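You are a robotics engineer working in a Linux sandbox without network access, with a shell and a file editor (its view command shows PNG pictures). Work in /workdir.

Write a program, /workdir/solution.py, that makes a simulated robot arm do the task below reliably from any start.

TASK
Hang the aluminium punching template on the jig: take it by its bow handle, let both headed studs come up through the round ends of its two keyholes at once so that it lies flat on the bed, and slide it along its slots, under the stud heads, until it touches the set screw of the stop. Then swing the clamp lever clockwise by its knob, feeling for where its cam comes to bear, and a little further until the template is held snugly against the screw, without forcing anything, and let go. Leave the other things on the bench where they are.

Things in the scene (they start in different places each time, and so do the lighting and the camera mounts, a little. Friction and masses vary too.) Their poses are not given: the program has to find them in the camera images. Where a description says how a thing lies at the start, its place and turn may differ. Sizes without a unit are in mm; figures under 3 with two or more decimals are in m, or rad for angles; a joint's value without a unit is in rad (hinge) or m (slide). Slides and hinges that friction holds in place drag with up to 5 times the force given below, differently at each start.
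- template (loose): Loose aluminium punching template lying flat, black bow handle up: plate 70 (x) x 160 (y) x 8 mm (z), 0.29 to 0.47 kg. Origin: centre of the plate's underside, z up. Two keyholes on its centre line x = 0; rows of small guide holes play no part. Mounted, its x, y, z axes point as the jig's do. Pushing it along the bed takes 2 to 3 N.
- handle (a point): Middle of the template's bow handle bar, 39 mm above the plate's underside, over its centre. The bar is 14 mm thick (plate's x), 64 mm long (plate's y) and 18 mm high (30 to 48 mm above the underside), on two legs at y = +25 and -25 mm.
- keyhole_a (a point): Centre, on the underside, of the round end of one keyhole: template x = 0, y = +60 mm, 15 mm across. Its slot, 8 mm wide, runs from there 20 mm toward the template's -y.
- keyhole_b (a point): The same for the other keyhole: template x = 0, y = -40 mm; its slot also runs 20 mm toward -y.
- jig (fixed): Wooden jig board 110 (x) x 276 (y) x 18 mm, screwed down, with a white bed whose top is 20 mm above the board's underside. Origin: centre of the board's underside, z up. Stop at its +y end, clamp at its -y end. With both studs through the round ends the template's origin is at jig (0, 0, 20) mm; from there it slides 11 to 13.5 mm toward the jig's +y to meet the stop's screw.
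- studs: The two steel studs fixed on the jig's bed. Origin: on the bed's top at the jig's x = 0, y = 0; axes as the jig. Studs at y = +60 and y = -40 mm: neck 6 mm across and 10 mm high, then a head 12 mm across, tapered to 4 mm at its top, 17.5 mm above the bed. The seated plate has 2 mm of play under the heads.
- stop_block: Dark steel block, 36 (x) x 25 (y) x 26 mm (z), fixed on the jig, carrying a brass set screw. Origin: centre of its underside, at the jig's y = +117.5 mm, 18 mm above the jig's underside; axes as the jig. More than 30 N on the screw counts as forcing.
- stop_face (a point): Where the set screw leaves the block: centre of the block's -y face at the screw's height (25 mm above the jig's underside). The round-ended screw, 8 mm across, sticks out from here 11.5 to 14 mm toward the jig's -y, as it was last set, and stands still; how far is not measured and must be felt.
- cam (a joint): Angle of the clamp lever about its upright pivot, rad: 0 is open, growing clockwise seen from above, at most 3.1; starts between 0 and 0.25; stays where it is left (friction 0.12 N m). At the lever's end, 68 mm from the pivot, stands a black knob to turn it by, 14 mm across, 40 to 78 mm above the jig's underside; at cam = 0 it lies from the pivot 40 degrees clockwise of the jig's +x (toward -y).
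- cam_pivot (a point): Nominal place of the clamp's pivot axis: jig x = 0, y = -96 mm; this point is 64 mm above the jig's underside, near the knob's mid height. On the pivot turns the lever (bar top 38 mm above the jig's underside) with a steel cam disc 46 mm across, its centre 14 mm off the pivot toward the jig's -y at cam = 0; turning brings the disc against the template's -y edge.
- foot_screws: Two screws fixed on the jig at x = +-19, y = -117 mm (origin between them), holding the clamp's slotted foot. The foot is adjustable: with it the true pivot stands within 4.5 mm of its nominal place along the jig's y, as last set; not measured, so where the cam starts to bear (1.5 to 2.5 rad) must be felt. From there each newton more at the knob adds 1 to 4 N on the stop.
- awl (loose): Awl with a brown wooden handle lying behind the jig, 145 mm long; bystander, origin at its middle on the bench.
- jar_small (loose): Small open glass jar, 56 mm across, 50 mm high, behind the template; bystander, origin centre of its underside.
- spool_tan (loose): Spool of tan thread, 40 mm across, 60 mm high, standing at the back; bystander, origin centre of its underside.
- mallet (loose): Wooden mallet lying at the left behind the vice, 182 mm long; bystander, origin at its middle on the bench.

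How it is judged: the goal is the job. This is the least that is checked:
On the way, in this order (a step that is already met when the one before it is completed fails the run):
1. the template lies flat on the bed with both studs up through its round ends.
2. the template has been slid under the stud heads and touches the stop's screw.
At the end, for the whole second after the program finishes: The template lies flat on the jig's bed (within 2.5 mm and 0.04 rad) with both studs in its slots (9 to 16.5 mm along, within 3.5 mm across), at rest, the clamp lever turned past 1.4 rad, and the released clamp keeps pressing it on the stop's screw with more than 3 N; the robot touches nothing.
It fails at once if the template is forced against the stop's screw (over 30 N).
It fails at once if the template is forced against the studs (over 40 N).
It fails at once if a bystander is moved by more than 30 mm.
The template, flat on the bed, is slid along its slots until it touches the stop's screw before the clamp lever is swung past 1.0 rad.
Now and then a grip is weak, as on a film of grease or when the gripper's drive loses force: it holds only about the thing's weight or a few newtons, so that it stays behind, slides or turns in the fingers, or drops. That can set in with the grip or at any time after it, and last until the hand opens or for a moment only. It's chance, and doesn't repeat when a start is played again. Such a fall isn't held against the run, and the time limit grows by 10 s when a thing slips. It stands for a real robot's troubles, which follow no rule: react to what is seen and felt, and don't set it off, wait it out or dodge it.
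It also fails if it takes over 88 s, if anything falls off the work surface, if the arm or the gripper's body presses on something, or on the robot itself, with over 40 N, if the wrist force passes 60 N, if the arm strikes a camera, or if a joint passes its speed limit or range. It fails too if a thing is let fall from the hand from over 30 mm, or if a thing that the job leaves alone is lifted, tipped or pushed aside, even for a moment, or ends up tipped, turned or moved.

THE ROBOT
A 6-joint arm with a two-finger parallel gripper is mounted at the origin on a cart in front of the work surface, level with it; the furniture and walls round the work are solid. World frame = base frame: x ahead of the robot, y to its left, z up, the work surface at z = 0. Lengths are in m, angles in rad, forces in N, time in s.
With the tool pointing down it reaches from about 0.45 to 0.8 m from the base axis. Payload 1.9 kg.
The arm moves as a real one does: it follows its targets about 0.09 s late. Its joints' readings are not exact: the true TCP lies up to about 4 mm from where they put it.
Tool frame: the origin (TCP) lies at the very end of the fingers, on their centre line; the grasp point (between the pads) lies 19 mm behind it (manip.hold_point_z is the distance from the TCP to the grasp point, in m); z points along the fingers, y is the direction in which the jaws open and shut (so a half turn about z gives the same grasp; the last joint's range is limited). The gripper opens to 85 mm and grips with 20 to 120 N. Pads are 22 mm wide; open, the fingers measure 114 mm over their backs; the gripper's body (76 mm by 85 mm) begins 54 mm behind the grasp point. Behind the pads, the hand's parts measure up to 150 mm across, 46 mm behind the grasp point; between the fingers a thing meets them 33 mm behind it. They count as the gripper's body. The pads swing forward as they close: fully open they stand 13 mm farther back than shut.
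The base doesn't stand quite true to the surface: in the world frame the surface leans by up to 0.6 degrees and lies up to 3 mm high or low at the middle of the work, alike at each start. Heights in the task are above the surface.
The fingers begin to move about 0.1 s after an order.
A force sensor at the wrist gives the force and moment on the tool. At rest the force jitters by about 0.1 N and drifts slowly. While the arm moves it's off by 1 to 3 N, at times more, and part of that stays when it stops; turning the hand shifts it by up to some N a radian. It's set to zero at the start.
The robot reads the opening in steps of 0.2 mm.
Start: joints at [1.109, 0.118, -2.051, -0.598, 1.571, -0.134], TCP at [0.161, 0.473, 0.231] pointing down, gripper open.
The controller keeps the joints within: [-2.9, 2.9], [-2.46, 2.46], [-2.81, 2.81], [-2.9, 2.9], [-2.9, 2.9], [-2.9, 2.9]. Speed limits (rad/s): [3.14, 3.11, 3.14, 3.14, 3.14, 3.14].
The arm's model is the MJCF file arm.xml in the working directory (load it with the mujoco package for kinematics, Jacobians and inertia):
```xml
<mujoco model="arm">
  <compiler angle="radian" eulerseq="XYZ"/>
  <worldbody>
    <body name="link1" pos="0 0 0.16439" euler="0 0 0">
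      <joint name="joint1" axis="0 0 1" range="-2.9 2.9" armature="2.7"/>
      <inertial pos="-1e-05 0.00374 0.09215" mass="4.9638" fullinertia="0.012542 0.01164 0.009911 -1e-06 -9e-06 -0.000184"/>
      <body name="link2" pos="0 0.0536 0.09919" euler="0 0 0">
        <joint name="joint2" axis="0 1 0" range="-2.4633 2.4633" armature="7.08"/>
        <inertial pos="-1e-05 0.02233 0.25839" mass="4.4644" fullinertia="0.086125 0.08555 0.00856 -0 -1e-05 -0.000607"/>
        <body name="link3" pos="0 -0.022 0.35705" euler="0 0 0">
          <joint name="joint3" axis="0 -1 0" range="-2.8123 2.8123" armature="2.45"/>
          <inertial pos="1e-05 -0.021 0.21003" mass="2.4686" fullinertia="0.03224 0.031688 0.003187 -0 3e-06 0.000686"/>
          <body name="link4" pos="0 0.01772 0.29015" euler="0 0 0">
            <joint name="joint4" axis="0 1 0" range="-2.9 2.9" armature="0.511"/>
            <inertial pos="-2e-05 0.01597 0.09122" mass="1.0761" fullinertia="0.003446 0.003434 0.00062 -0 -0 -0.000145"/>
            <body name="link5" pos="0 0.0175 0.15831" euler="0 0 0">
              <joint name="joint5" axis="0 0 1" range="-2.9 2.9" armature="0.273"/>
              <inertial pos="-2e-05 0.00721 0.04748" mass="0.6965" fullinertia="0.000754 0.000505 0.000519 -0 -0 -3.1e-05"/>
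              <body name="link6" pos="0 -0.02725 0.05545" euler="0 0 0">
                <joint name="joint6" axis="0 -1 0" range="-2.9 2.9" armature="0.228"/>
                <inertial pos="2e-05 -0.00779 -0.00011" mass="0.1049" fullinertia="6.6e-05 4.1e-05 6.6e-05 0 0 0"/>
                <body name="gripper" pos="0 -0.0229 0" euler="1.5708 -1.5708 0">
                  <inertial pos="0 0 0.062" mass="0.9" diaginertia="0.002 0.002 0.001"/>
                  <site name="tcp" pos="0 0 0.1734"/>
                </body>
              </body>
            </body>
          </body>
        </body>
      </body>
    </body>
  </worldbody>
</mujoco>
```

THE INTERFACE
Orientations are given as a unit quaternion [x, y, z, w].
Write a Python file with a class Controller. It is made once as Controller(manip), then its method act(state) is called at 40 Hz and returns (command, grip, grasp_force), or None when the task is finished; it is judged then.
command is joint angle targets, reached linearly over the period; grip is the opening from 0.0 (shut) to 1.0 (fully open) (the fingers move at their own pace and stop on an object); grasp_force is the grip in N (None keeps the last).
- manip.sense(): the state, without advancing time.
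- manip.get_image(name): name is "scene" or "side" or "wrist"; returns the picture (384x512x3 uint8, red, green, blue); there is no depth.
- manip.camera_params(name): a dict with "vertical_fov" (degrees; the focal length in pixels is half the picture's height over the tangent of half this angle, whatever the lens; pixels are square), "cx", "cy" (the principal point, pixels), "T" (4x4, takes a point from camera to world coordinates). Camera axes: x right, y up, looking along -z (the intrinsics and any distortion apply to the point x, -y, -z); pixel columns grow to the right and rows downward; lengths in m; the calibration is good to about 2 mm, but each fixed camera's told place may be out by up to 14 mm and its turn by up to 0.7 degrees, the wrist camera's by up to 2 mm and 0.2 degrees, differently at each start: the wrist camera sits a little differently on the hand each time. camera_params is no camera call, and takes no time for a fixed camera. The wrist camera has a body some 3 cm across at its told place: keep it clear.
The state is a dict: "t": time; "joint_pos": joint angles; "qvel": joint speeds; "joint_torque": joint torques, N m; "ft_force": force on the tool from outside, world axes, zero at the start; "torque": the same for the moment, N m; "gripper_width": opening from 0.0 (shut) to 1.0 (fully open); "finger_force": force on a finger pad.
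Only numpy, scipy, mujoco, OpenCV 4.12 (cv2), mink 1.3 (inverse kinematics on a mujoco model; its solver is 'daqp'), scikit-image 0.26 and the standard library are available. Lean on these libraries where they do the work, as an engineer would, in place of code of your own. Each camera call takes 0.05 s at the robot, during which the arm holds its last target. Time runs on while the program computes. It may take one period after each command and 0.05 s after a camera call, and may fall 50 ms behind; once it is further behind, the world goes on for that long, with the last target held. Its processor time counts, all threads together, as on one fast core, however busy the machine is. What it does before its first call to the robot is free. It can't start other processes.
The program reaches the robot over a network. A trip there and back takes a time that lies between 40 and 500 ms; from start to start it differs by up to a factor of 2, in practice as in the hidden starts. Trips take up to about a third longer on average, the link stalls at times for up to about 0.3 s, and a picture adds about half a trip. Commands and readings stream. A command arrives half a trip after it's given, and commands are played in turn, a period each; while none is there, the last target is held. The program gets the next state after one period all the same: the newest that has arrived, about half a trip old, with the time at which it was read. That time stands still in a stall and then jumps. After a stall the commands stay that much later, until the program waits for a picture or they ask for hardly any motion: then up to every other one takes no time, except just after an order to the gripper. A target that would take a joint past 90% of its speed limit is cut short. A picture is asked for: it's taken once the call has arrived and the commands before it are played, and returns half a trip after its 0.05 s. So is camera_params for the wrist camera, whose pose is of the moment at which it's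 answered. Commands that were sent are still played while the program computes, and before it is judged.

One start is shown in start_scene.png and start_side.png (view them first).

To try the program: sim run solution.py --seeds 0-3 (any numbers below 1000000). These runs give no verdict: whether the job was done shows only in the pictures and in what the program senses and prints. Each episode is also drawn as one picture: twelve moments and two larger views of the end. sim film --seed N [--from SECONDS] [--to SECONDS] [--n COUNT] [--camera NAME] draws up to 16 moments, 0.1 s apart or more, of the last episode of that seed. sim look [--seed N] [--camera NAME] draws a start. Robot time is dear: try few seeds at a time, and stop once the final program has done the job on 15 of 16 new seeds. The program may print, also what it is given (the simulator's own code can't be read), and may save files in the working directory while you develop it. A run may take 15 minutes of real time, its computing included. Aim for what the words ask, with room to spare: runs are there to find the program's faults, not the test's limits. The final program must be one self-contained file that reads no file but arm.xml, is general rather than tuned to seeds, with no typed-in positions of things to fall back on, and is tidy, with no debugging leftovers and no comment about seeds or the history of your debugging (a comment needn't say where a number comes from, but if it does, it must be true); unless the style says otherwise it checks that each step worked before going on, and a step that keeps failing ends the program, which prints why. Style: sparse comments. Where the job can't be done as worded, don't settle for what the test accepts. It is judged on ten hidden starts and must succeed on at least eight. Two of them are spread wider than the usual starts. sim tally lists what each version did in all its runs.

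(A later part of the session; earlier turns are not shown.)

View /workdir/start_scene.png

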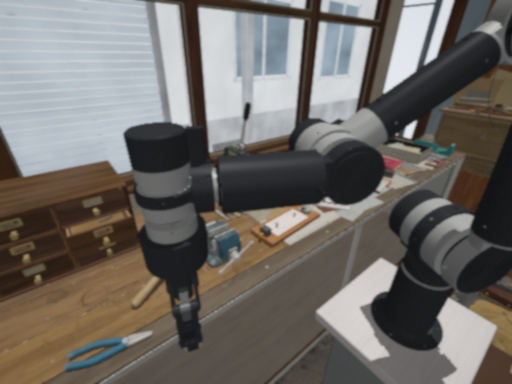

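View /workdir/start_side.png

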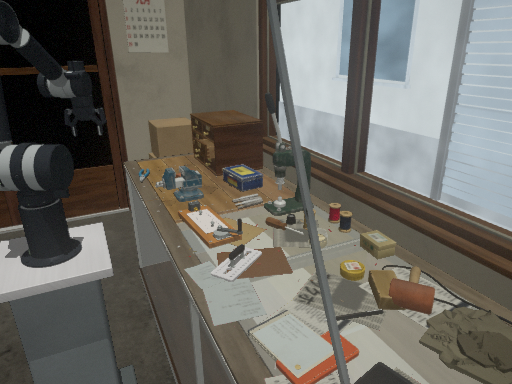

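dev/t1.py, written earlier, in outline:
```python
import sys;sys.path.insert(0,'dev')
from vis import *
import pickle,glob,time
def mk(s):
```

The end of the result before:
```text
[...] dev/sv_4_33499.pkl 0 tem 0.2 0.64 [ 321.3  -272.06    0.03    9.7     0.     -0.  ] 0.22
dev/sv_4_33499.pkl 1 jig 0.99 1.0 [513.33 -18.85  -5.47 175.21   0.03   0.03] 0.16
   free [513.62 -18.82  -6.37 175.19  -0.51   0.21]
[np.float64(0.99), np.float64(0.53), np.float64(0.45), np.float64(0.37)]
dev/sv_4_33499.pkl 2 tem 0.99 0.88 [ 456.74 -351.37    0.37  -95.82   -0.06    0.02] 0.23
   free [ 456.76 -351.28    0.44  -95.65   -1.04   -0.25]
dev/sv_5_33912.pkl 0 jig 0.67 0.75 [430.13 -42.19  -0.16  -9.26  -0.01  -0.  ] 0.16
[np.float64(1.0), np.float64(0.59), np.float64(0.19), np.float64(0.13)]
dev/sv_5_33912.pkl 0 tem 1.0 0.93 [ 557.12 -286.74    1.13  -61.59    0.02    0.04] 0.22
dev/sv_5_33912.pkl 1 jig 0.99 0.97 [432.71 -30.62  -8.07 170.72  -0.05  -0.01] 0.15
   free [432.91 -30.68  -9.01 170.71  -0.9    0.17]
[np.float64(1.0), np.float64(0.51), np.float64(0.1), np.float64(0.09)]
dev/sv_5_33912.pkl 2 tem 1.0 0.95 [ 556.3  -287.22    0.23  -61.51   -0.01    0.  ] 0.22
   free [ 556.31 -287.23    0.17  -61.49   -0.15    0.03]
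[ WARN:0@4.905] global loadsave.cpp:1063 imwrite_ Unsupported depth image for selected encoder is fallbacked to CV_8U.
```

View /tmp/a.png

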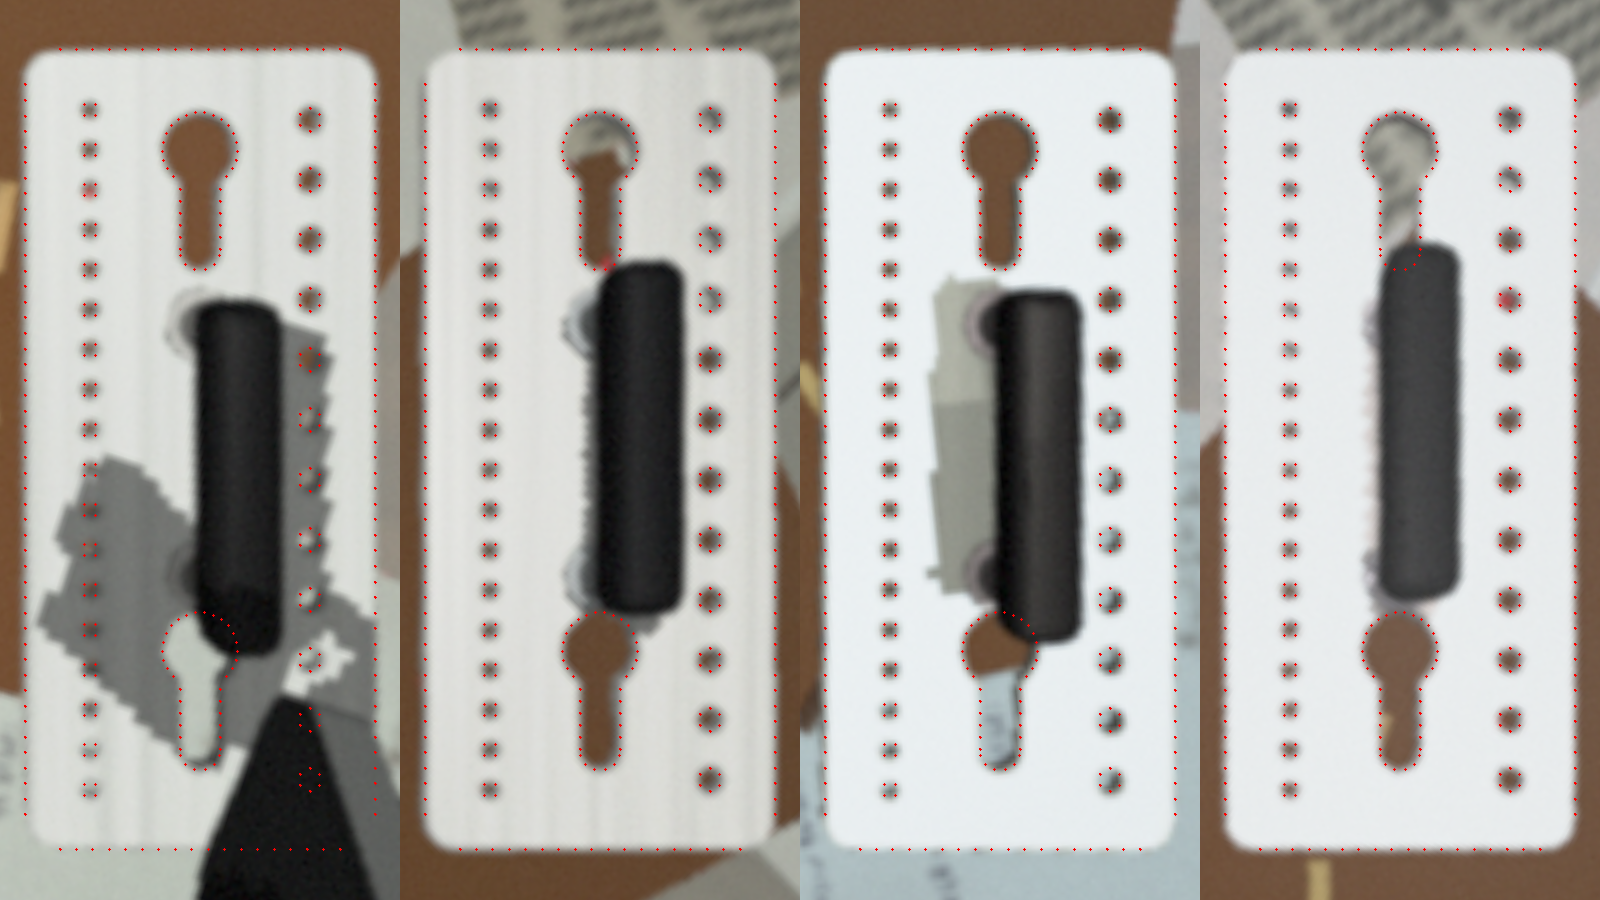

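```bash
cd /workdir; cat > dev/t2.py <<'E'
from t1 import *
J,P=pickle.load(open('/tmp/jp.pkl','rb'))
B=rectangle(-38,38,-80,92,20,3)
ims=[]
for v,T in J:
    if abs(yaw_of(T))>2: T=T@frame((0,.012,0),np.pi)
    T=fit(v,v.blue,B,T,[.02,.02,.03,.005,.005,.2],(5,3,2,2))[0];print(desc(T))
    uv,n,off,seen,st=find_edges(v,v.blue,v.clear,B,T,2)
    print([round(float(np.median(off[(B[:,3:5]@d>.9)])),2) for d in ((1,0),(-1,0),(0,1),(0,-1))])
    for y in (60,-40):
        S=dark_disc(0,y,31,6,24)
        Ts=fit(v,v.gray,S,T,[.01,.01,1e-5,1e-5,1e-5,1e-5],(4,3,2,2))
        print('  stud',(np.linalg.inv(T)@Ts[0])[:2,3]*1e3,Ts[1])
    im=v.plan(v.rgb,T@frame((0,0,.018)),1200,.00025)
    cv2.rectangle(im,(600-220,600-552),(600+219,600+551),(0,0,255))
    ims.append(im[::-1,350:850])
cv2.imwrite('/tmp/a.png',np.hstack([ims[i] for i in (1,2,4)])[...,::-1].astype(np.uint8))
E
python dev/t2.py
```

View /tmp/a.png

```text
[463.06 -15.48   0.21  -9.27  -0.78   0.02]
[0.03, 0.06, -0.14, -0.07]
  stud [-0.052  -3.8713] 1.0
  stud [ 0.1109 -4.1201] 0.9166666666666666
[496.32 -63.78   1.77 -10.8   -0.12  -0.08]
[0.03, 0.07, -0.07, -0.08]
  stud [ 0.0239 -4.149 ] 0.7757490475972494
  stud [-0.2021 -3.983 ] 0.9583333333333334
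[496.1  -54.52   1.22  10.56   0.22   0.14]
[0.04, 0.04, -0.04, -0.07]
  stud [-0.3681 -3.9373] 0.8333333333333334
  stud [-1.4604 -1.4849] 0.5
[ 523.92 -178.73    2.37    2.13   -0.78   -0.06]
[-0.04, 0.02, 0.06, -2.0]
  stud [-0.4925 -3.0195] 0.75
  stud [-1.1388  0.4214] 0.7424492835998535
[511.37 -31.25   1.8   -4.82  -0.53   0.22]
[0.08, 0.11, -0.1, -0.04]
  stud [ 0.1158 -4.1775] 1.0
  stud [-0.0265 -3.7156] 1.0
[431.66 -42.73  -0.75  -9.3   -0.89   0.17]
[0.01, 0.04, -0.04, -0.05]
  stud [ 0.0647 -4.0313] 0.9166666666666666
  stud [ 0.117  -3.8486] 1.0
```

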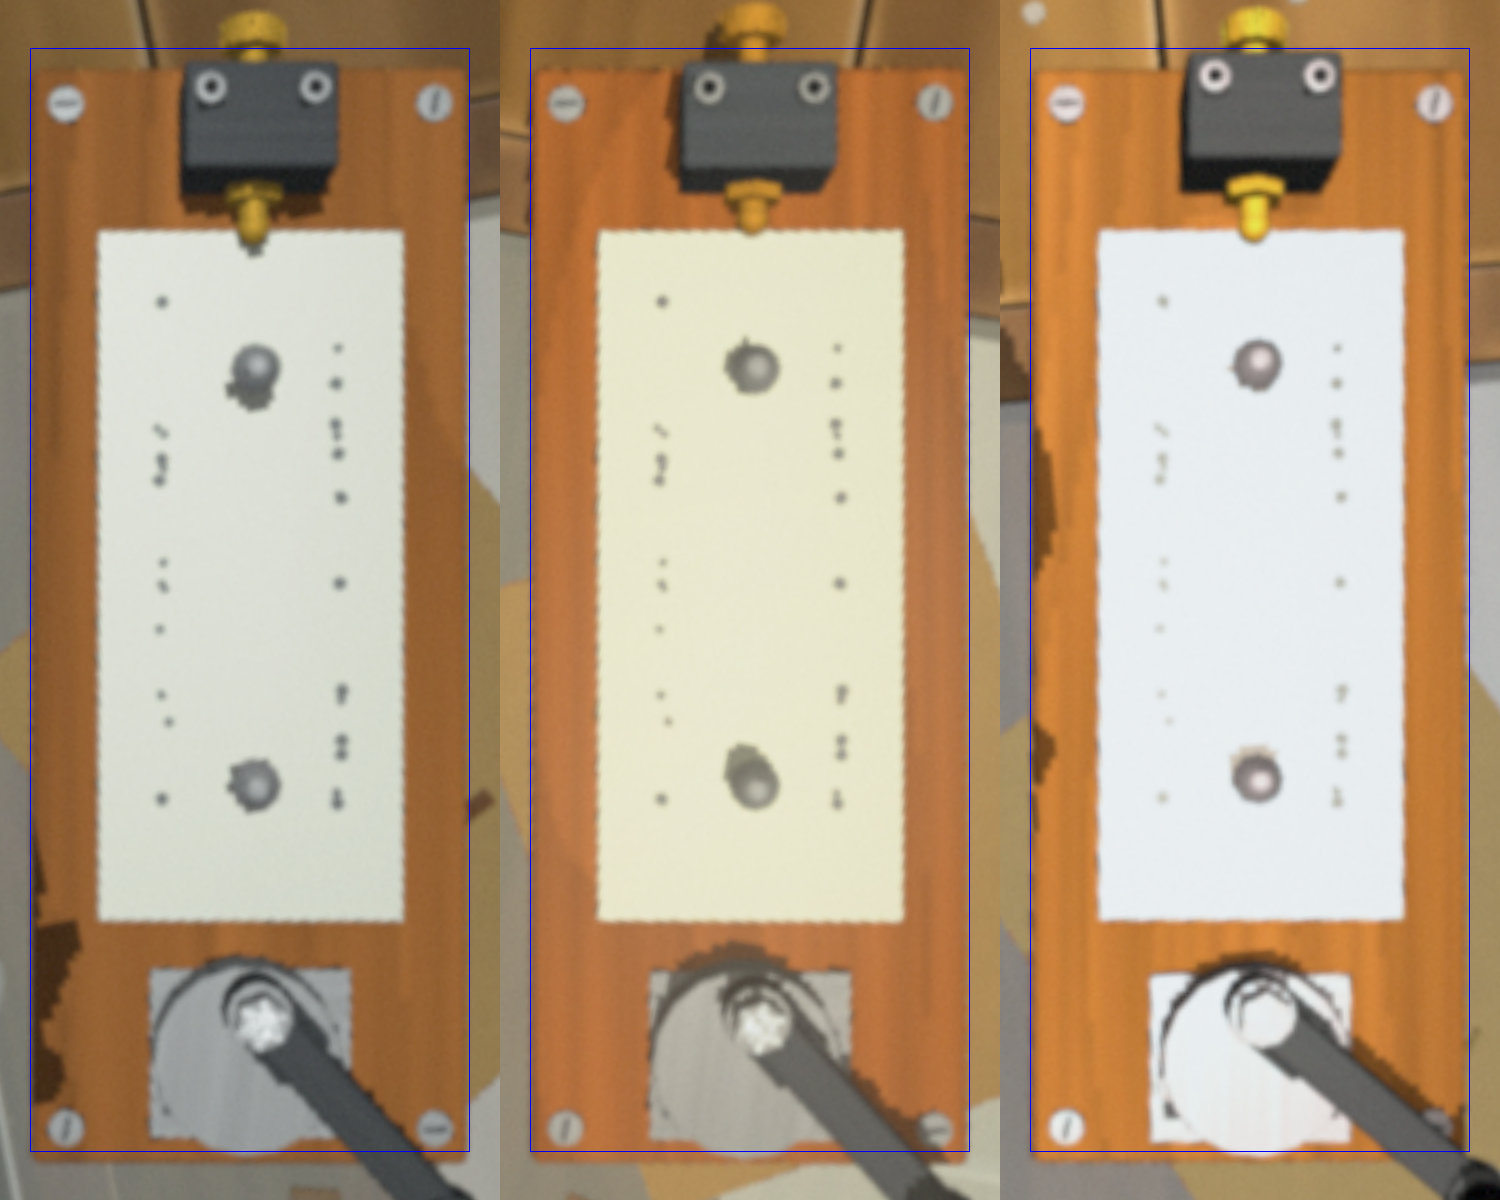

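```bash
cd /workdir; python -c "import matplotlib; print(matplotlib.__version__)"; cat > dev/t3.py <<'E'
import pickle,glob,numpy as np
np.set_printoptions(precision=2,suppress=True,linewidth=150)
L=pickle.load(open(sorted(glob.glob('dev/sv_*'))[1],'rb'))[2]
for q,s in L[125:195:2]: print(round(s['t'],3),(s['joint_pos']-q)*1e3,s['qvel']*1e3,s['ft_force'],s['torque'])
E
python dev/t3.py
```

```text
3.55 [-60.25 -44.76 180.79 220.74  18.63 -55.22] [  362.93   267.92 -1178.34 -1454.38   -93.66   345.76] [ 1.43 -1.51 -1.53] [-0.01  0.18 -0.02]
3.6 [-52.94 -39.34 157.15 192.4   16.82 -48.47] [  342.45   251.75 -1108.14 -1367.72   -86.77   324.64] [ 0.   -0.62 -1.94] [-0.02  0.2  -0.03]
3.642 [-46.82 -34.8  137.35 168.59  15.32 -42.79] [  314.74   230.36 -1017.6  -1255.07   -80.08   298.19] [-0.29 -0.35 -2.2 ] [ 0.01  0.21 -0.01]
3.7 [-34.72 -25.94  98.33 120.85  12.24 -31.48] [  263.05   191.92  -848.77 -1048.81   -67.34   248.37] [ 0.41 -0.64 -0.39] [0.02 0.22 0.  ]
3.75 [-25.28 -19.04  67.92  83.5    9.82 -22.6 ] [ 210.37  152.89 -677.52 -837.56  -53.56  198.19] [ 0.09 -0.02 -1.1 ] [0.02 0.23 0.  ]
3.8 [-16.86 -12.96  40.89  50.05   7.68 -14.73] [ 154.21  111.22 -494.33 -613.25  -38.88  144.71] [ 0.31 -0.46 -0.08] [0.02 0.23 0.  ]
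3.85 [-10.57  -8.44  20.77  25.     6.06  -8.78] [  99.55   71.29 -316.26 -397.5   -25.82   93.85] [ 0.27 -0.39 -0.15] [ 0.01  0.24 -0.  ]
3.9 [-6.83 -5.77  8.97 10.02  5.02 -5.21] [  54.51   37.38 -159.6  -208.27  -20.65   53.67] [ 0.24 -0.45 -0.69] [ 0.01  0.22 -0.01]
3.95 [-4.9  -4.45  4.03  3.22  3.78 -3.06] [ 25.8   18.16 -48.37 -76.02 -25.1   31.48] [ 0.05 -0.26 -0.18] [ 0.    0.21 -0.01]
4.0 [-4.   -3.76  3.13  1.12  2.76 -2.08] [ 12.43  10.45   1.83 -20.37 -15.51  11.68] [ 0.19 -0.39  0.1 ] [-0.02  0.18 -0.02]
4.05 [-3.48 -3.32  3.12  0.5   2.19 -1.62] [ 9.41  8.97  0.51 -7.49 -7.74  7.38] [ 0.5  -0.47  0.2 ] [-0.01  0.18 -0.01]
4.1 [-3.01 -2.81  3.15  0.27  1.8  -1.23] [ 9.64 10.02 -0.18 -2.15 -7.62  7.42] [ 0.57 -0.62  0.19] [-0.02  0.19 -0.01]
4.15 [-2.48 -2.31  3.03  0.17  1.43 -0.98] [ 9.88 10.43 -6.58 -0.94 -6.44  3.54] [ 0.7  -0.52  0.26] [-0.01  0.17 -0.01]
4.2 [-2.   -1.79  2.5   0.13  1.12 -0.78] [ 10.54   9.47 -12.6   -0.18  -3.78   3.87] [ 0.79 -0.61  0.35] [-0.02  0.18 -0.02]
4.525 [-0.1  -0.24  0.36  0.06  0.26 -0.13] [ 1.56  0.89 -1.81  0.04 -1.62  0.42] [ 0.72 -0.78  0.04] [-0.03  0.17 -0.03]
4.575 [ 1.55 -0.91 -1.09 -0.8  -0.19  1.45] [ 1.4   1.44 -2.03 -0.82 -0.96  0.58] [ 0.68 -0.83 -0.06] [-0.03  0.18 -0.01]
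4.625 [ 6.95 -3.25 -5.8  -3.79 -1.53  6.73] [ 0.49  1.1  -1.34  1.38 -0.99  0.04] [ 0.58 -0.94  0.04] [-0.04  0.16 -0.02]
4.675 [ 17.6   -7.98 -15.03  -9.76  -4.2   17.17] [-0.16  3.2   0.03  0.88 -0.13  0.3 ] [ 0.54 -0.84 -0.01] [-0.03  0.17 -0.02]
4.725 [ 34.36 -15.08 -29.53 -19.11  -8.31  33.58] [-0.39 15.29  0.96 -0.4   0.58  0.27] [ 0.6  -0.79  0.27] [-0.03  0.18 -0.01]
4.775 [ 56.11 -23.92 -48.97 -31.93 -13.97  54.71] [ -71.48   45.16   36.94    0.54    0.22 -100.11] [-0.   -0.15 -0.23] [0.04 0.21 0.  ]
4.825 [ 78.26 -33.48 -68.88 -46.08 -21.02  73.16] [-199.     92.8   172.43  107.89    8.6  -268.77] [ 0.24  0.54 -0.3 ] [0.06 0.22 0.01]
4.875 [ 98.67 -42.57 -85.92 -56.34 -26.56  90.9 ] [-335.75  150.51  310.01  218.77  100.48 -339.1 ] [ 0.17  0.15 -0.14] [0.06 0.21 0.01]
4.925 [ 116.42  -50.55 -100.32  -65.35  -29.96  108.46] [-457.97  206.04  411.69  260.22  122.98 -439.78] [0.66 0.96 0.49] [0.06 0.19 0.02]
4.975 [ 130.64  -56.87 -112.06  -73.3   -33.44  122.32] [-570.92  257.8   502.06  318.02  136.65 -567.29] [ 0.66 -0.11  0.05] [0.05 0.18 0.01]
5.025 [ 140.32  -61.06 -120.16  -78.72  -35.98  131.46] [-670.72  303.49  584.67  376.04  164.55 -657.56] [1.18 0.02 0.03] [ 0.04  0.16 -0.01]
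5.075 [ 144.73  -62.88 -123.84  -81.18  -37.08  135.84] [-747.83  339.57  649.76  416.17  184.62 -726.4 ] [ 0.74 -0.75 -1.01] [0.01 0.16 0.  ]
5.125 [ 143.58  -62.15 -122.67  -80.67  -36.85  134.99] [-797.39  361.78  693.1   441.73  193.39 -773.43] [-0.57 -0.34 -0.79] [ 0.02  0.13 -0.01]
5.175 [ 136.88  -58.94 -116.76  -77.2   -35.37  128.84] [-816.    370.26  708.25  449.74  196.28 -787.88] [ 0.63 -2.4  -0.86] [-0.02  0.15 -0.01]
5.225 [ 125.13  -53.43 -106.54  -70.95  -32.67  117.92] [-801.6   363.39  693.39  441.15  193.81 -770.35] [ 2.49 -2.15  0.18] [-0.03  0.12 -0.02]
5.275 [108.99 -46.01 -92.64 -62.34 -28.96 102.87] [-756.37  342.89  652.81  412.43  180.77 -723.21] [ 1.09 -2.26 -0.3 ] [-0.06  0.15 -0.02]
5.325 [ 89.66 -37.2  -76.05 -51.99 -24.48  84.78] [-681.7   307.78  585.61  370.15  162.65 -649.03] [ 0.53 -1.51 -0.97] [-0.08  0.17 -0.03]
5.375 [ 68.58 -27.65 -58.02 -40.69 -19.56  65.03] [-583.86  263.97  500.44  318.05  138.33 -552.8 ] [ 0.82 -1.56  0.18] [-0.09  0.15 -0.04]
5.425 [ 47.55 -18.19 -40.16 -29.39 -14.62  45.3 ] [-467.94  210.24  399.38  252.86  110.65 -441.03] [ 0.49 -1.95 -0.29] [-0.11  0.16 -0.04]
5.475 [ 28.76  -9.76 -24.26 -19.32 -10.21  27.67] [-344.09  154.29  291.43  183.59   80.77 -321.49] [ 0.55 -2.25  0.25] [-0.12  0.17 -0.04]
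5.525 [ 14.71  -3.55 -12.4  -11.61  -6.76  14.46] [-223.03   95.38  186.25  127.79   62.21 -210.03] [ 0.48 -2.41  0.91] [-0.12  0.17 -0.05]
Traceback (most recent call last):
  File "<string>", line 1, in <module>
    import matplotlib; print(matplotlib.__version__)
    ^^^^^^^^^^^^^^^^^
ModuleNotFoundError: No module named 'matplotlib'
```

```bash
cd /workdir; cat > solution.py <<'E'
"""Hang the punching template on the jig's studs, slide it to the stop and clamp it."""
from collections import deque

import cv2
import mink
import mujoco
import numpy as np
from scipy.spatial.transform import Rotation

cv2.setNumThreads(1)

MM = 1e-3
DT = 1 / 40
JAW_SPAN = 0.085
BED_TOP = 0.020
STUD_TOP = 0.0375
HANDLE_HEIGHT = 0.039
HANDLE_WIDTH = 0.014
LEVER_ARM = 0.068
LEVER_OPEN = np.radians(-40)
PIVOT_Y = -0.096


class Retry(Exception):
    """A step did not work, but can be tried again."""


class GiveUp(Exception):
    """The job cannot be finished."""


# ---- Geometry

def frame(p=(0, 0, 0), yaw=0.0, rotvec=(0, 0, 0)):
    T = np.eye(4)
    T[:3, :3] = (Rotation.from_euler("z", yaw) * Rotation.from_rotvec(rotvec)).as_matrix()
    T[:3, 3] = p
    return T


def apply(T, p):
    return np.asarray(p) @ T[:3, :3].T + T[:3, 3]


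def shifted(T, d):
    return frame(d) @ T


def relative(A, B):
    return np.linalg.inv(A) @ B


def turn_of(T):
    return Rotation.from_matrix(T[:3, :3]).as_rotvec()


def yaw_of(T):
    return np.arctan2(T[1, 0], T[0, 0])


def wrap(a):
    return (a + np.pi) % (2 * np.pi) - np.pi


def ease(u):
    return u ** 3 * (10 - 15 * u + 6 * u * u)


def hand(p, yaw):
    """Tool pointing down at p, its x axis (the camera's side) turned by yaw."""
    return frame(p, yaw, (np.pi, 0, 0))


def box(x, y, z):
    return np.array([[a, b, c] for a in x for b in y for c in z]) * MM


# ---- Edge models, laid out in mm: rows of (point, normal), the normal pointing from bright to dark

def line(a, b, z, step=3.0):
    a, b = np.array(a, float), np.array(b, float)
    length = np.linalg.norm(b - a)
    t = (b - a) / length
    return np.array([[x * MM, y * MM, z * MM, t[1], -t[0], 0] for x, y in np.linspace(a, b, int(length / step))])


def bright_rectangle(x0, x1, y0, y1, z, trim):
    return np.vstack([line((x0 + trim, y0), (x1 - trim, y0), z), line((x1, y0 + trim), (x1, y1 - trim), z),
                      line((x1 - trim, y1), (x0 + trim, y1), z), line((x0, y1 - trim), (x0, y0 + trim), z)])


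def dark_disc(x, y, z, r, n, start=0.0, stop=2 * np.pi):
    a = start + (np.arange(n) + 0.5) / n * (stop - start)
    c, s = np.cos(a), np.sin(a)
    return np.c_[(x + r * c) * MM, (y + r * s) * MM, np.full(n, z * MM), -c, -s, np.zeros(n)]


def bright_disc(x, y, z, r, n):
    return dark_disc(x, y, z, r, n) * [1, 1, 1, -1, -1, 1]


def keyhole(y):
    return np.vstack([dark_disc(0, y, 8, 7.5, 20, -0.9, np.pi + 0.9), dark_disc(0, y - 20, 8, 4, 6, np.pi, 2 * np.pi),
                      line((-4, y - 20), (-4, y - 8), 8, 2), line((4, y - 8), (4, y - 20), 8, 2)])


# The guide holes, the bed's outline, the corner screws and the lever's width were measured in wrist pictures.
PLATE_OUTLINE = np.vstack([bright_rectangle(-35, 35, -80, 80, 8, 7), keyhole(60), keyhole(-40)])
PLATE = np.vstack([PLATE_OUTLINE] + [dark_disc(-22, y, 8, 1.6, 4) for y in range(-68, 69, 8)]
                  + [dark_disc(22, y, 8, 2.3, 6) for y in range(-66, 67, 12)])
BED = bright_rectangle(-38, 38, -76, 96, 20, 3)
SCREWS = np.vstack([bright_disc(x, y, 18.5, 4.5, 16) for x in (-46, 46) for y in (-128, 128)])
JIG = np.vstack([BED, SCREWS])
LEVER = np.vstack([line((14, 5.5), (56, 5.5), 38, 1.5), line((56, -5.5), (14, -5.5), 38, 1.5),
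                   dark_disc(68, 0, 77, 7, 16, -np.pi / 2, np.pi / 2)])

HANDLE_SOLID = box((-9, 9), (-34, 34), (8, 49))
PLATE_SOLID = box((-36.5, 36.5), (-81.5, 81.5), (0, 8))
STOP_SCREW_SOLID = box((-7, 7), (87, 105), (20, 30))

# Spreads of pose priors: shift x, y, z, then turn about x, y, z.
ON_BENCH = (0.02, 0.02, 0.004, 0.008, 0.008, 0.2)
ANY_POSE = (0.02, 0.02, 0.02, 0.3, 0.3, 0.2)
IN_HAND = (0.004, 0.01, 0.006, 0.1, 0.02, 0.03)


# ---- Vision

class View:
    """A wrist picture, its camera's pose and a mask of what the fingers leave clear."""

    def __init__(self, image, K, camera, tool, opening):
        self.K, self.camera, self.tool = K, camera, tool
        self.to_camera = np.linalg.inv(camera)
        self.rgb = cv2.GaussianBlur(image.astype(np.float32), (0, 0), 0.6)
        self.red, _, self.blue = cv2.split(self.rgb)
        self.gray = self.rgb.mean(2)
        self.clear = np.zeros(image.shape[:2], np.uint8)
        self.clear[3:-3, 3:-3] = 1
        inner, back = opening / 2 / MM - 1.5, 13 * (opening / JAW_SPAN) ** 2
        fingers = [box((-13, 13), (s * inner, s * (inner + 17)), (-70, 2 - back)) for s in (-1, 1)]
        links = [box((-20, 20), (s * inner, s * (inner + 35)), (-80, -33 - back)) for s in (-1, 1)]
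        self.clear = self.without([apply(tool, solid) for solid in fingers + links])

    def project(self, p):
        c = apply(self.to_camera, p) @ self.K.T
        return c[..., :2] / np.maximum(c[..., 2:], 1e-3)

    def without(self, solids):
        mask = self.clear.copy()
        for corners in solids:
            cv2.fillConvexPoly(mask, cv2.convexHull(self.project(corners).round().astype(np.int32)), 0)
        return mask

    def centre(self, z):
        eye, axis = self.camera[:3, 3], self.camera[:3, 2]
        return eye + axis * (z - eye[2]) / axis[2]

    def plan(self, channel, T, size, pitch):
        """The picture seen square on in the xy plane of T; columns run along x and rows along y."""
        corner = -pitch * (size - 1) / 2
        grid = np.array([[pitch, 0, corner], [0, pitch, corner], [0, 0, 0], [0, 0, 1]])
        H = self.K @ (self.to_camera @ T @ grid)[:3]
        return cv2.warpPerspective(channel, H, (size, size), flags=cv2.INTER_LINEAR | cv2.WARP_INVERSE_MAP)


def sample(channel, uv, mode=cv2.INTER_LINEAR):
    uv = np.ascontiguousarray(uv, np.float32)
    return cv2.remap(channel, uv.reshape(len(uv), -1, 2), None, mode).reshape(uv.shape[:-1])


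def find_edges(view, channel, mask, model, T, reach):
    """For each model point: its pixel, its normal, the offset to the best edge, visibility and edge strength."""
    p, n = apply(T, model[:, :3]), model[:, 3:] @ T[:3, :3].T
    uv = view.project(p)
    along = view.project(p + 1e-4 * np.cross(T[:3, 2], n)) - uv
    normal = np.c_[-along[:, 1], along[:, 0]] / (np.linalg.norm(along, axis=1, keepdims=True) + 1e-12)
    normal *= np.sign(np.sum(normal * (view.project(p + 1e-4 * n) - uv), 1))[:, None]
    s = np.arange(-reach - 1.5, reach + 1.6, 0.5)
    profile = sample(channel, uv[:, None] + s[:, None] * normal[:, None])
    g = (profile[:, :-4] - profile[:, 4:]) / (profile.max(1, keepdims=True) + 20)
    s = s[2:-2]
    peak = (g[:, 1:-1] >= g[:, :-2]) & (g[:, 1:-1] >= g[:, 2:])
    merit = peak * np.sqrt(np.maximum(g[:, 1:-1], 0)) * np.exp(-0.5 * (s[1:-1] / reach) ** 2)
    i, k = np.arange(len(p)), merit.argmax(1) + 1
    a, b, c = g[i, k - 1], g[i, k], g[i, k + 1]
    offset = s[k] + 0.25 * np.clip((a - c) / np.minimum(a - 2 * b + c, -1e-6), -1, 1)
    seen = sample(mask, uv, cv2.INTER_NEAREST) > 0
    return uv, normal, offset, seen, np.clip(b / 0.12, 0, 1) * (merit.max(1) > 0) * seen


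def fit(view, channel, model, T, sigma, reaches, own=(), others=()):
    """Fit an edge model about the prior pose T, ignoring what the solids hide.

    Returns the pose and a score: the share of the visible model points that lie on an edge.
    """
    total, prior = np.zeros(6), np.asarray(sigma, float) ** -2
    for reach in reaches:
        mask = view.without([apply(T, solid) for solid in own] + list(others))
        uv, normal, offset, seen, strength = find_edges(view, channel, mask, model, T, reach)
        J = np.empty((len(uv), 6))
        for k, d in enumerate(np.eye(6) * 1e-5):
            moved = model[:, :3] + d[:3] + np.cross(d[3:], model[:, :3])
            J[:, k] = np.sum((view.project(apply(T, moved)) - uv) * normal, 1) / 1e-5
        step = np.zeros(6)
        for scale in (1.0, 0.5, 0.3, 0.2):
            w = strength / (1 + ((offset - J @ step) / (scale * reach)) ** 2) ** 2 / reach ** 2
            step = np.linalg.solve(J.T @ (w[:, None] * J) + np.diag(prior), J.T @ (w * offset) - total * prior)
        total += step
        T = T @ frame(step[:3], 0, step[3:])
    return T, np.sum(strength * (np.abs(offset - J @ step) < 1.0)) / max(seen.sum(), 0.3 * len(model))


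def best(fits):
    return max(fits, key=lambda f: f[1])


def match(view, channel, z, pitch, patches, angles, count):
    """The best places (x, y, yaw) at height z for a pattern of signed rectangles."""
    centre = view.centre(z)
    size = int(1.4 * (view.camera[2, 3] - z) / pitch)
    plan = view.plan(channel * view.clear, frame(centre), size, pitch)
    half = int(np.hypot(patches[0][1], patches[0][3]) * MM / pitch) + 2
    u, v = np.meshgrid(*[np.arange(-half, half + 1) * pitch / MM] * 2)
    scores = []
    for a in angles:
        x, y = np.cos(a) * u + np.sin(a) * v, np.cos(a) * v - np.sin(a) * u
        kernel = np.zeros(u.shape, np.float32)
        for x0, x1, y0, y1, sign in patches:
            kernel[(x >= x0) & (x <= x1) & (y >= y0) & (y <= y1)] = sign
        kernel /= np.where(kernel > 0, np.sum(kernel > 0), np.sum(kernel < 0))
        scores.append(cv2.filter2D(plan, -1, kernel, borderType=cv2.BORDER_CONSTANT))
    score, turn = np.max(scores, 0), np.argmax(scores, 0)
    for _ in range(count):
        r, c = np.unravel_index(score.argmax(), score.shape)
        cv2.circle(score, (int(c), int(r)), int(0.03 / pitch), -9.0, -1)
        yield centre[0] + (c - (size - 1) / 2) * pitch, centre[1] + (r - (size - 1) / 2) * pitch, angles[turn[r, c]]


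def search_jig(view):
    orange = np.clip((view.red - view.blue) / (view.red + 5) / 0.65, 0, 1) * 2 - 1
    patches = [(-53, 53, -110, 110, 1), (-38, 38, -86, 86, -1)]
    fits = []
    for x, y, yaw in match(view, orange, BED_TOP, 0.004, patches, np.radians(np.arange(0, 180, 5)), 2):
        ways = []
        for flip in (0, np.pi):
            T = frame((x, y, 0), yaw + flip) @ frame((0, -0.01, 0))
            T, score = fit(view, view.blue, BED, T, ON_BENCH, (10, 8, 5, 3, 2))
            screws = fit(view, view.blue, SCREWS, T, (1e-4,) * 6, (2,))[1]
            ways.append(((T, score * (screws > 0.4)), screws))
        fits.append(best(ways)[0])
    return best(fits)


def fit_template(view, T, sigma):
    rough = fit(view, view.gray, PLATE_OUTLINE, T, sigma, (10, 8, 6, 4), [HANDLE_SOLID])[0]
    return fit(view, view.gray, PLATE, rough, sigma, (3, 2, 2), [HANDLE_SOLID])


def search_template(view, height, sigma):
    shade = np.log(view.gray + 15)
    shade = np.clip(shade - np.median(shade) + 0.6, -0.6, 0.6)
    patches = [(-22, 22, -48, 48, 1), (-12, 12, -37, 37, 0), (-7, 7, -32, 32, -1)]
    handles = match(view, shade, height + 0.044, 0.0025, patches, np.radians(np.arange(0, 180, 5)), 4)
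    return best(fit_template(view, frame((x, y, height), yaw + flip), sigma)
                for x, y, yaw in handles for flip in (0, np.pi))


def search_lever(view, jig, angles):
    """The pivot's y in the jig's frame, the cam angle and the score."""
    fits = []
    for angle in angles:
        for dy in (-0.003, 0.003):
            T = jig @ frame((0, PIVOT_Y + dy, 0), LEVER_OPEN - angle)
            fits.append(fit(view, view.red, LEVER, T, (0.004, 0.004, 1e-4, 1e-4, 1e-4, 0.1), (8, 5, 3, 2)))
    T, score = best(fits)
    T = relative(jig, T)
    return T[1, 3], wrap(LEVER_OPEN - yaw_of(T) - 1.5) + 1.5, score * (abs(T[0, 3]) < 0.003)


# ---- Motion

class Arm:
    """Motion and sensing. The motions are generators that yield once per control period."""

    def __init__(self, manip):
        self.manip = manip
        self.config = mink.Configuration(mujoco.MjModel.from_xml_path("arm.xml"))
        self.task = mink.FrameTask("tcp", "site", 1.0, 0.3)
        self.states = deque([manip.sense()], maxlen=4)
        self.stale = 0
        self.q = np.array(self.states[-1]["joint_pos"])
        self.target = self.forward(self.q)
        self.jaws, self.squeeze = JAW_SPAN, 80.0
        params = manip.camera_params("wrist")
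        f = 192 / np.tan(np.radians(params["vertical_fov"] / 2))
        self.K = np.array([[f, 0, params["cx"]], [0, f, params["cy"]], [0, 0, 1]])
        self.mount = relative(self.target, np.array(params["T"]) @ np.diag([1, -1, -1, 1]))

    def update(self, state):
        self.stale = 0 if state["t"] > self.states[-1]["t"] else self.stale + 1
        if not self.stale:
            self.states.append(state)

    def mean(self, key):
        return np.mean([s[key] for s in self.states], 0)

    def force(self):
        return self.mean("ft_force")

    def opening(self):
        return self.states[-1]["gripper_width"] * JAW_SPAN

    def pose(self):
        return self.forward(self.states[-1]["joint_pos"])

    def forward(self, q):
        self.config.update(np.array(q))
        return self.config.get_transform_frame_to_world("tcp", "site").as_matrix()

    def inverse(self, T, q):
        self.config.update(q)
        self.task.set_target(mink.SE3.from_matrix(T))
        for _ in range(50):
            v = mink.solve_ik(self.config, [self.task], 1.0, "daqp", 1e-6)
            self.config.integrate_inplace(v * min(1, 0.3 / (np.abs(v).max() + 1e-12)), 1.0)
            if np.abs(v).max() < 1e-4:
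                break
        if np.linalg.norm(self.task.compute_error(self.config)) > 0.003:
            raise GiveUp(f"the place {T[:3, 3].round(3)} is out of reach")
        return self.config.q.copy()

    def aim(self, T):
        self.q, self.target = self.inverse(T, self.q), T

    def wait(self, seconds):
        for _ in range(round(seconds / DT)):
            yield

    def travel(self, T):
        """Move through free space along a line in joint space."""
        start, guess = self.q.copy(), self.q.copy()
        guess[0] = np.arctan2(T[1, 3], T[0, 3]) - 0.1
        guess[5] = np.clip(wrap(guess[0] - yaw_of(T)), -2.85, 2.85)
        goal = self.inverse(T, guess)
        steps = int((0.5 + np.max(np.abs(goal - start) / [1.1, 0.8, 1.0, 1.2, 1.2, 1.8])) / DT)
        for i in range(1, steps + 1):
            self.q = start + (goal - start) * ease(i / steps)
            yield
        self.target = T

    def glide(self, T, speed, stop=lambda: False):
        """Move along a straight line at the given mean speed; True if stop() ended the move."""
        start = self.target
        shift, turn = T[:3, 3] - start[:3, 3], turn_of(relative(start, T))
        steps = int((0.25 + max(np.linalg.norm(shift) / speed, np.linalg.norm(turn) / 1.2)) / DT)
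        for i in range(1, steps + 1):
            if stop():
                return True
            u = ease(i / steps)
            self.aim(shifted(start @ frame(rotvec=turn * u), shift * u))
            yield
        return False

    def creep(self, direction, distance, speed, stop):
        """Advance steadily, pausing while no readings arrive; True if stop() ended the move."""
        while distance > 0:
            if stop():
                return True
            if self.stale < 2:
                self.aim(shifted(self.target, direction * speed * DT))
                distance -= speed * DT
            yield
        for _ in range(16):
            if stop():
                return True
            yield
        return False

    def settle(self, tolerance=0.0015):
        for _ in range(60):
            state = self.states[-1]
            if np.abs(state["joint_pos"] - self.q).max() < tolerance and np.abs(state["qvel"]).max() < 0.015:
                return
            yield

    def set_jaws(self, opening):
        self.jaws = opening
        yield from self.wait(0.3)
        for _ in range(70):
            widths = [s["gripper_width"] for s in self.states]
            if np.ptp(widths) < 0.004 and (abs(self.opening() - opening) < 0.003 or self.mean("finger_force") > 1):
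                return
            yield

    def look(self):
        yield from self.settle()
        image = self.manip.get_image("wrist")
        self.update(self.manip.sense())
        tool = self.pose()
        return View(image, self.K, tool @ self.mount, tool, self.opening())


# ---- The job

class Controller:
    def __init__(self, manip):
        self.arm = Arm(manip)
        self.grasp = hand((0, 0, HANDLE_HEIGHT - manip.hold_point_z), np.pi / 2)
        self.jig = self.template = self.held = None
        self.steps = self.job()

    def act(self, state):
        self.arm.update(state)
        try:
            next(self.steps)
        except StopIteration:
            return None
        except GiveUp as why:
            self.say(f"giving up: {why}")
            return None
        return self.arm.q, self.arm.jaws / JAW_SPAN, self.arm.squeeze

    def say(self, text):
        print(f"{self.arm.states[-1]['t']:5.1f} s  {text}")

    def job(self):
        yield from self.survey()
        yield from self.measure_jig()
        try:
            yield from self.pick()
            yield from self.carry()
            yield from self.hang()
            yield from self.slide()
            yield from self.clamp()
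        except Retry as why:
            raise GiveUp(str(why))

    def look_down_at(self, x, y, height):
        upright = frame((x, y, height), -np.pi / 2, (np.pi, 0, 0))
        yield from self.arm.travel(upright @ np.linalg.inv(self.arm.mount))
        return (yield from self.arm.look())

    def survey(self):
        """Scan the reachable part of the bench until both things are found."""
        for x, y in ((0.5, -0.05), (0.5, -0.3), (0.4, -0.5), (0.62, -0.2), (0.42, -0.1), (0.5, 0.2)):
            view = yield from self.look_down_at(x, y, 0.5)
            if self.jig is None:
                T, score = search_jig(view)
                self.jig = T if score > 0.75 else None
                print('jig', score)
            if self.template is None:
                T, score = search_template(view, 0.0, ON_BENCH)
                self.template = T if score > 0.7 else None
                print('tem', score)
            if self.jig is not None and self.template is not None:
                return
        raise GiveUp("the jig or the template was not found")

    def measure_jig(self):
        """Seen with the hand turned as for hanging, so that the camera mount's error cancels."""
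        yield from self.arm.travel(self.jig @ hand((0, 0.03, 0.15), np.pi / 2))
        view = yield from self.arm.look()
        self.jig, score = fit(view, view.blue, JIG, self.jig, ON_BENCH, (12, 8, 5, 3, 2, 2), [STOP_SCREW_SOLID])
        print('jig', score, desc(self.jig))
        if score < 0.6:
            raise GiveUp("the jig could not be measured")

    def holding(self):
        return abs(self.arm.opening() - HANDLE_WIDTH) < 0.004

    def pick(self):
        arm = self.arm
        arm.jaws = 0.05
        yield from arm.travel(shifted(self.template @ self.grasp, (0, 0, 0.11)))
        view = yield from arm.look()
        self.template, score = fit_template(view, self.template, ON_BENCH)
        print('tem', score, desc(self.template))
        if score < 0.6:
            raise Retry("the template is not where it was seen")
        grasp = self.template @ self.grasp
        rest = arm.force()
        yield from arm.glide(grasp @ frame((0, 0, -0.035)), 0.15)
        if (yield from arm.glide(grasp, 0.06, lambda: np.linalg.norm(arm.force() - rest) > 12)):
            raise Retry("the fingers met something on the way to the handle")
        yield from arm.settle(0.003)
        yield from arm.set_jaws(0.0)
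        self.say(f'closed {arm.opening()}')
        if not self.holding():
            raise Retry("the handle is not between the fingers")
        self.held = np.linalg.inv(self.grasp)
        yield from self.measure_grip()

    def measure_grip(self):
        view = yield from self.arm.look()
        T, score = fit_template(view, view.tool @ self.held, IN_HAND)
        self.held = relative(view.tool, T)
        self.say(f'held {score:.2f} {desc(self.grasp @ self.held)} F {self.arm.force()} on jig {desc(relative(self.jig, T))}')
        if score < 0.55:
            raise Retry("the template is not seen in the hand")
        return view

    def bring(self, T, speed):
        """Move the held template to the pose T."""
        if (yield from self.arm.glide(T @ np.linalg.inv(self.held), speed, lambda: not self.holding())):
            raise Retry("the template slipped from the fingers")

    def carry(self):
        T = self.arm.target @ self.held
        yield from self.bring(shifted(T, (0, 0, 0.095 - T[2, 3])), 0.15)
        yield from self.bring(self.jig @ frame((0, 0, 0.095)), 0.25)

    def hang(self):
        arm = self.arm
        hover = frame((0, 0, STUD_TOP + 0.006))
        yield from self.bring(self.jig @ hover, 0.1)
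        for _ in range(2):
            view = yield from self.measure_grip()
            T = view.tool @ self.held
            J, s = fit(view, view.blue, JIG, self.jig, (0.002, 0.002, 0.0005, 1e-4, 1e-4, 1e-4), (4, 3, 2), [STOP_SCREW_SOLID], [apply(T, PLATE_SOLID)])
            print('  rejig', s, desc(relative(self.jig, J)))
            yield from self.bring(self.jig @ hover, 0.02)
        yield from arm.settle()
        up = self.jig[:3, 2]
        rest = arm.force()
        pressed = lambda: np.linalg.norm(arm.force() - rest) > 7
        self.say('descend')
        if not (yield from arm.creep(-up, 0.020, 0.012, pressed)):
            yield from arm.creep(-up, 0.008, 0.003, pressed)
        self.say(f'contact {arm.force() - rest}')
        arm.aim(shifted(arm.target, up * (up @ (arm.pose() - arm.target)[:3, 3])))
        yield from arm.wait(0.5)
        view = yield from self.measure_grip()
        if relative(self.jig, view.tool @ self.held)[2, 3] > BED_TOP + 0.002:
            raise Retry("not seated")

    def slide(self):
        arm = self.arm
        along = self.jig[:3, 1]
        rest = arm.force()
        self.say('slide')
        blocked = lambda: (rest - arm.force()) @ along > 10
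        if not (yield from arm.creep(along, 0.009, 0.006, blocked)):
            yield from arm.creep(along, 0.007, 0.002, blocked)
        self.say(f'stop {arm.force() - rest}')
        arm.aim(shifted(arm.target, along * (along @ (arm.pose() - arm.target)[:3, 3])))
        yield from arm.wait(0.5)
        view = yield from self.measure_grip()
        self.template = view.tool @ self.held
        yield from arm.set_jaws(0.04)
        yield from arm.glide(shifted(arm.target, (0, 0, 0.11)), 0.15)
        view = yield from arm.look()
        self.template, score = fit_template(view, self.template, ON_BENCH)
        print('mounted', score, desc(relative(self.jig, self.template)))

    def at_knob(self, pivot, angle, height):
        """Tool pose over the knob, jaws across its path as far as the last joint allows."""
        p = apply(self.jig @ frame((0, pivot, 0), LEVER_OPEN - angle), (LEVER_ARM, 0, height))
        yaw = yaw_of(self.jig) + LEVER_OPEN - angle + np.pi
        return hand(p, min(yaw, np.arctan2(p[1], p[0]) + 2.65))

    def clamp(self):
        arm = self.arm
        travel = relative(self.jig, self.template)[1, 3]
        yield from arm.travel(self.at_knob(PIVOT_Y, 0.12, 0.12))
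        view = yield from arm.look()
        self.jig, s = fit(view, view.blue, JIG, self.jig, (0.005, 0.005, 0.001, 1e-3, 1e-3, 0.005), (10, 6, 3, 2), [STOP_SCREW_SOLID], [apply(self.template, PLATE_SOLID)])
        pivot, angle, score = search_lever(view, self.jig, np.arange(0, 0.4, 0.1))
        bear = np.arccos(np.clip((pivot + 0.103 - travel) / 0.014, -1, 1))
        print('lever', s, desc(self.jig), pivot, angle, score, bear)
        if score < 0.4:
            raise Retry('no lever')
        yield from arm.glide(self.at_knob(pivot, angle, 0.09), 0.1)
        yield from arm.glide(self.at_knob(pivot, angle, 0.05), 0.06)
        yield from arm.set_jaws(0.019)
        yield from arm.settle()
        rest = arm.force()
        self.say(f'swing {arm.opening()}')
        push = lambda: (rest - arm.force()) @ np.cross(apply(self.jig, (0, pivot, 0.05)) - arm.pose()[:3, 3], (0, 0, -1)) / LEVER_ARM
        start, n = angle, 140
        for i in range(1, n + 1):
            angle = start + (bear - 0.35 - start) * ease(i / n)
            arm.aim(self.at_knob(pivot, angle, 0.05))
            yield
            if abs(push()) > 16: raise Retry('jam')
        hist = []
        while angle < 2.9:
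            angle += 0.08 * DT
            arm.aim(self.at_knob(pivot, angle, 0.05))
            yield
            hist.append(abs(push()))
            if len(hist) > 60 and hist[-1] > np.median(hist[30:60]) + 5: break
        self.say(f'bear {angle} {hist[-1]}')
        self.dbg = (self.jig, pivot, rest)
        yield from arm.wait(1.0)
        yield from arm.set_jaws(0.04)
        yield from arm.glide(shifted(arm.target, (0, 0, 0.07)), 0.1)
        view = yield from arm.look()
        print(search_lever(view, self.jig, angle + np.array([-0.2, -0.1, 0])))
E
cat > dev/suffix.py <<'E'

import pickle as _pk, time as _tm
np.set_printoptions(precision=2, suppress=True, linewidth=160)
def desc(T): return np.r_[T[:3,3]*1e3,np.degrees([T[2,1],-T[2,0],yaw_of(T)])].round(2)
_views=[];_log=[];_marks=[]
_vi=View.__init__
def _vinit(s,*a): _views.append(a);_marks.append((len(_log),'view'));_vi(s,*a)
View.__init__=_vinit
_C=Controller
class Controller(_C):
    def say(s,t): _marks.append((len(_log),t));_C.say(s,t)
    def act(s,st):
        try: r=_C.act(s,st)
        except Exception:
            import traceback;traceback.print_exc();r=None
        _log.append((st,s.arm.target.copy(),s.arm.pose(),s.arm.jaws))
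        if r is None or (len(_log)%400==0 and len(_log)>2500):
            if not hasattr(s,'_n'): s._n=f'dev/log/{int(_tm.time()*100)%10**7}.pkl';print(s._n)
            _pk.dump(dict(views=_views,log=_log,marks=_marks,jig=s.jig,dbg=getattr(s,'dbg',None)),open(s._n,'wb'))
        return r
E
mkdir -p dev/log; cat > dev/go.sh <<'E'
cat solution.py dev/suffix.py > dev/run.py; sim run dev/run.py --seeds $1
E
sh dev/go.sh 1
```

```text
seed 1: ran (13.83 s, 0.33 s of it while the program computed)
  peaks (forces smoothed over 0.04 s; joint_speed as a share of its limit): {'wrist_N': 5.13, 'joint_speed': 0.69}
  printed:
    jig 0.9935897435897436
    tem 0.9891882944915255
    jig 1.0 [497.6  -59.24   2.11  -0.16  -0.04  10.56]
    tem 0.8599325542800997 [ 594.38 -277.17    1.43   -0.07   -0.03  -45.21]
      8.9 s  closed 0.012656440281030445
      9.2 s  held 0.57 [-0.26  0.66  0.27 -0.34 -0.09 -0.11] F [-0.32  0.17 -0.22] on jig [  55.25 -231.19   -1.63   -0.38    0.06  -55.88]
     12.5 s  held 0.46 [-0.51  0.67  0.01  0.55 -0.15 -0.02] F [ 0.38  0.54 -3.63] on jig [-0.06 -0.03 43.47  0.88 -0.09  0.09]
     12.5 s  giving up: the template is not seen in the hand
    dev/log/1429197.pkl
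seed 1 drawn, picture: /workdir/pics/film_8_1.png
1 run
```

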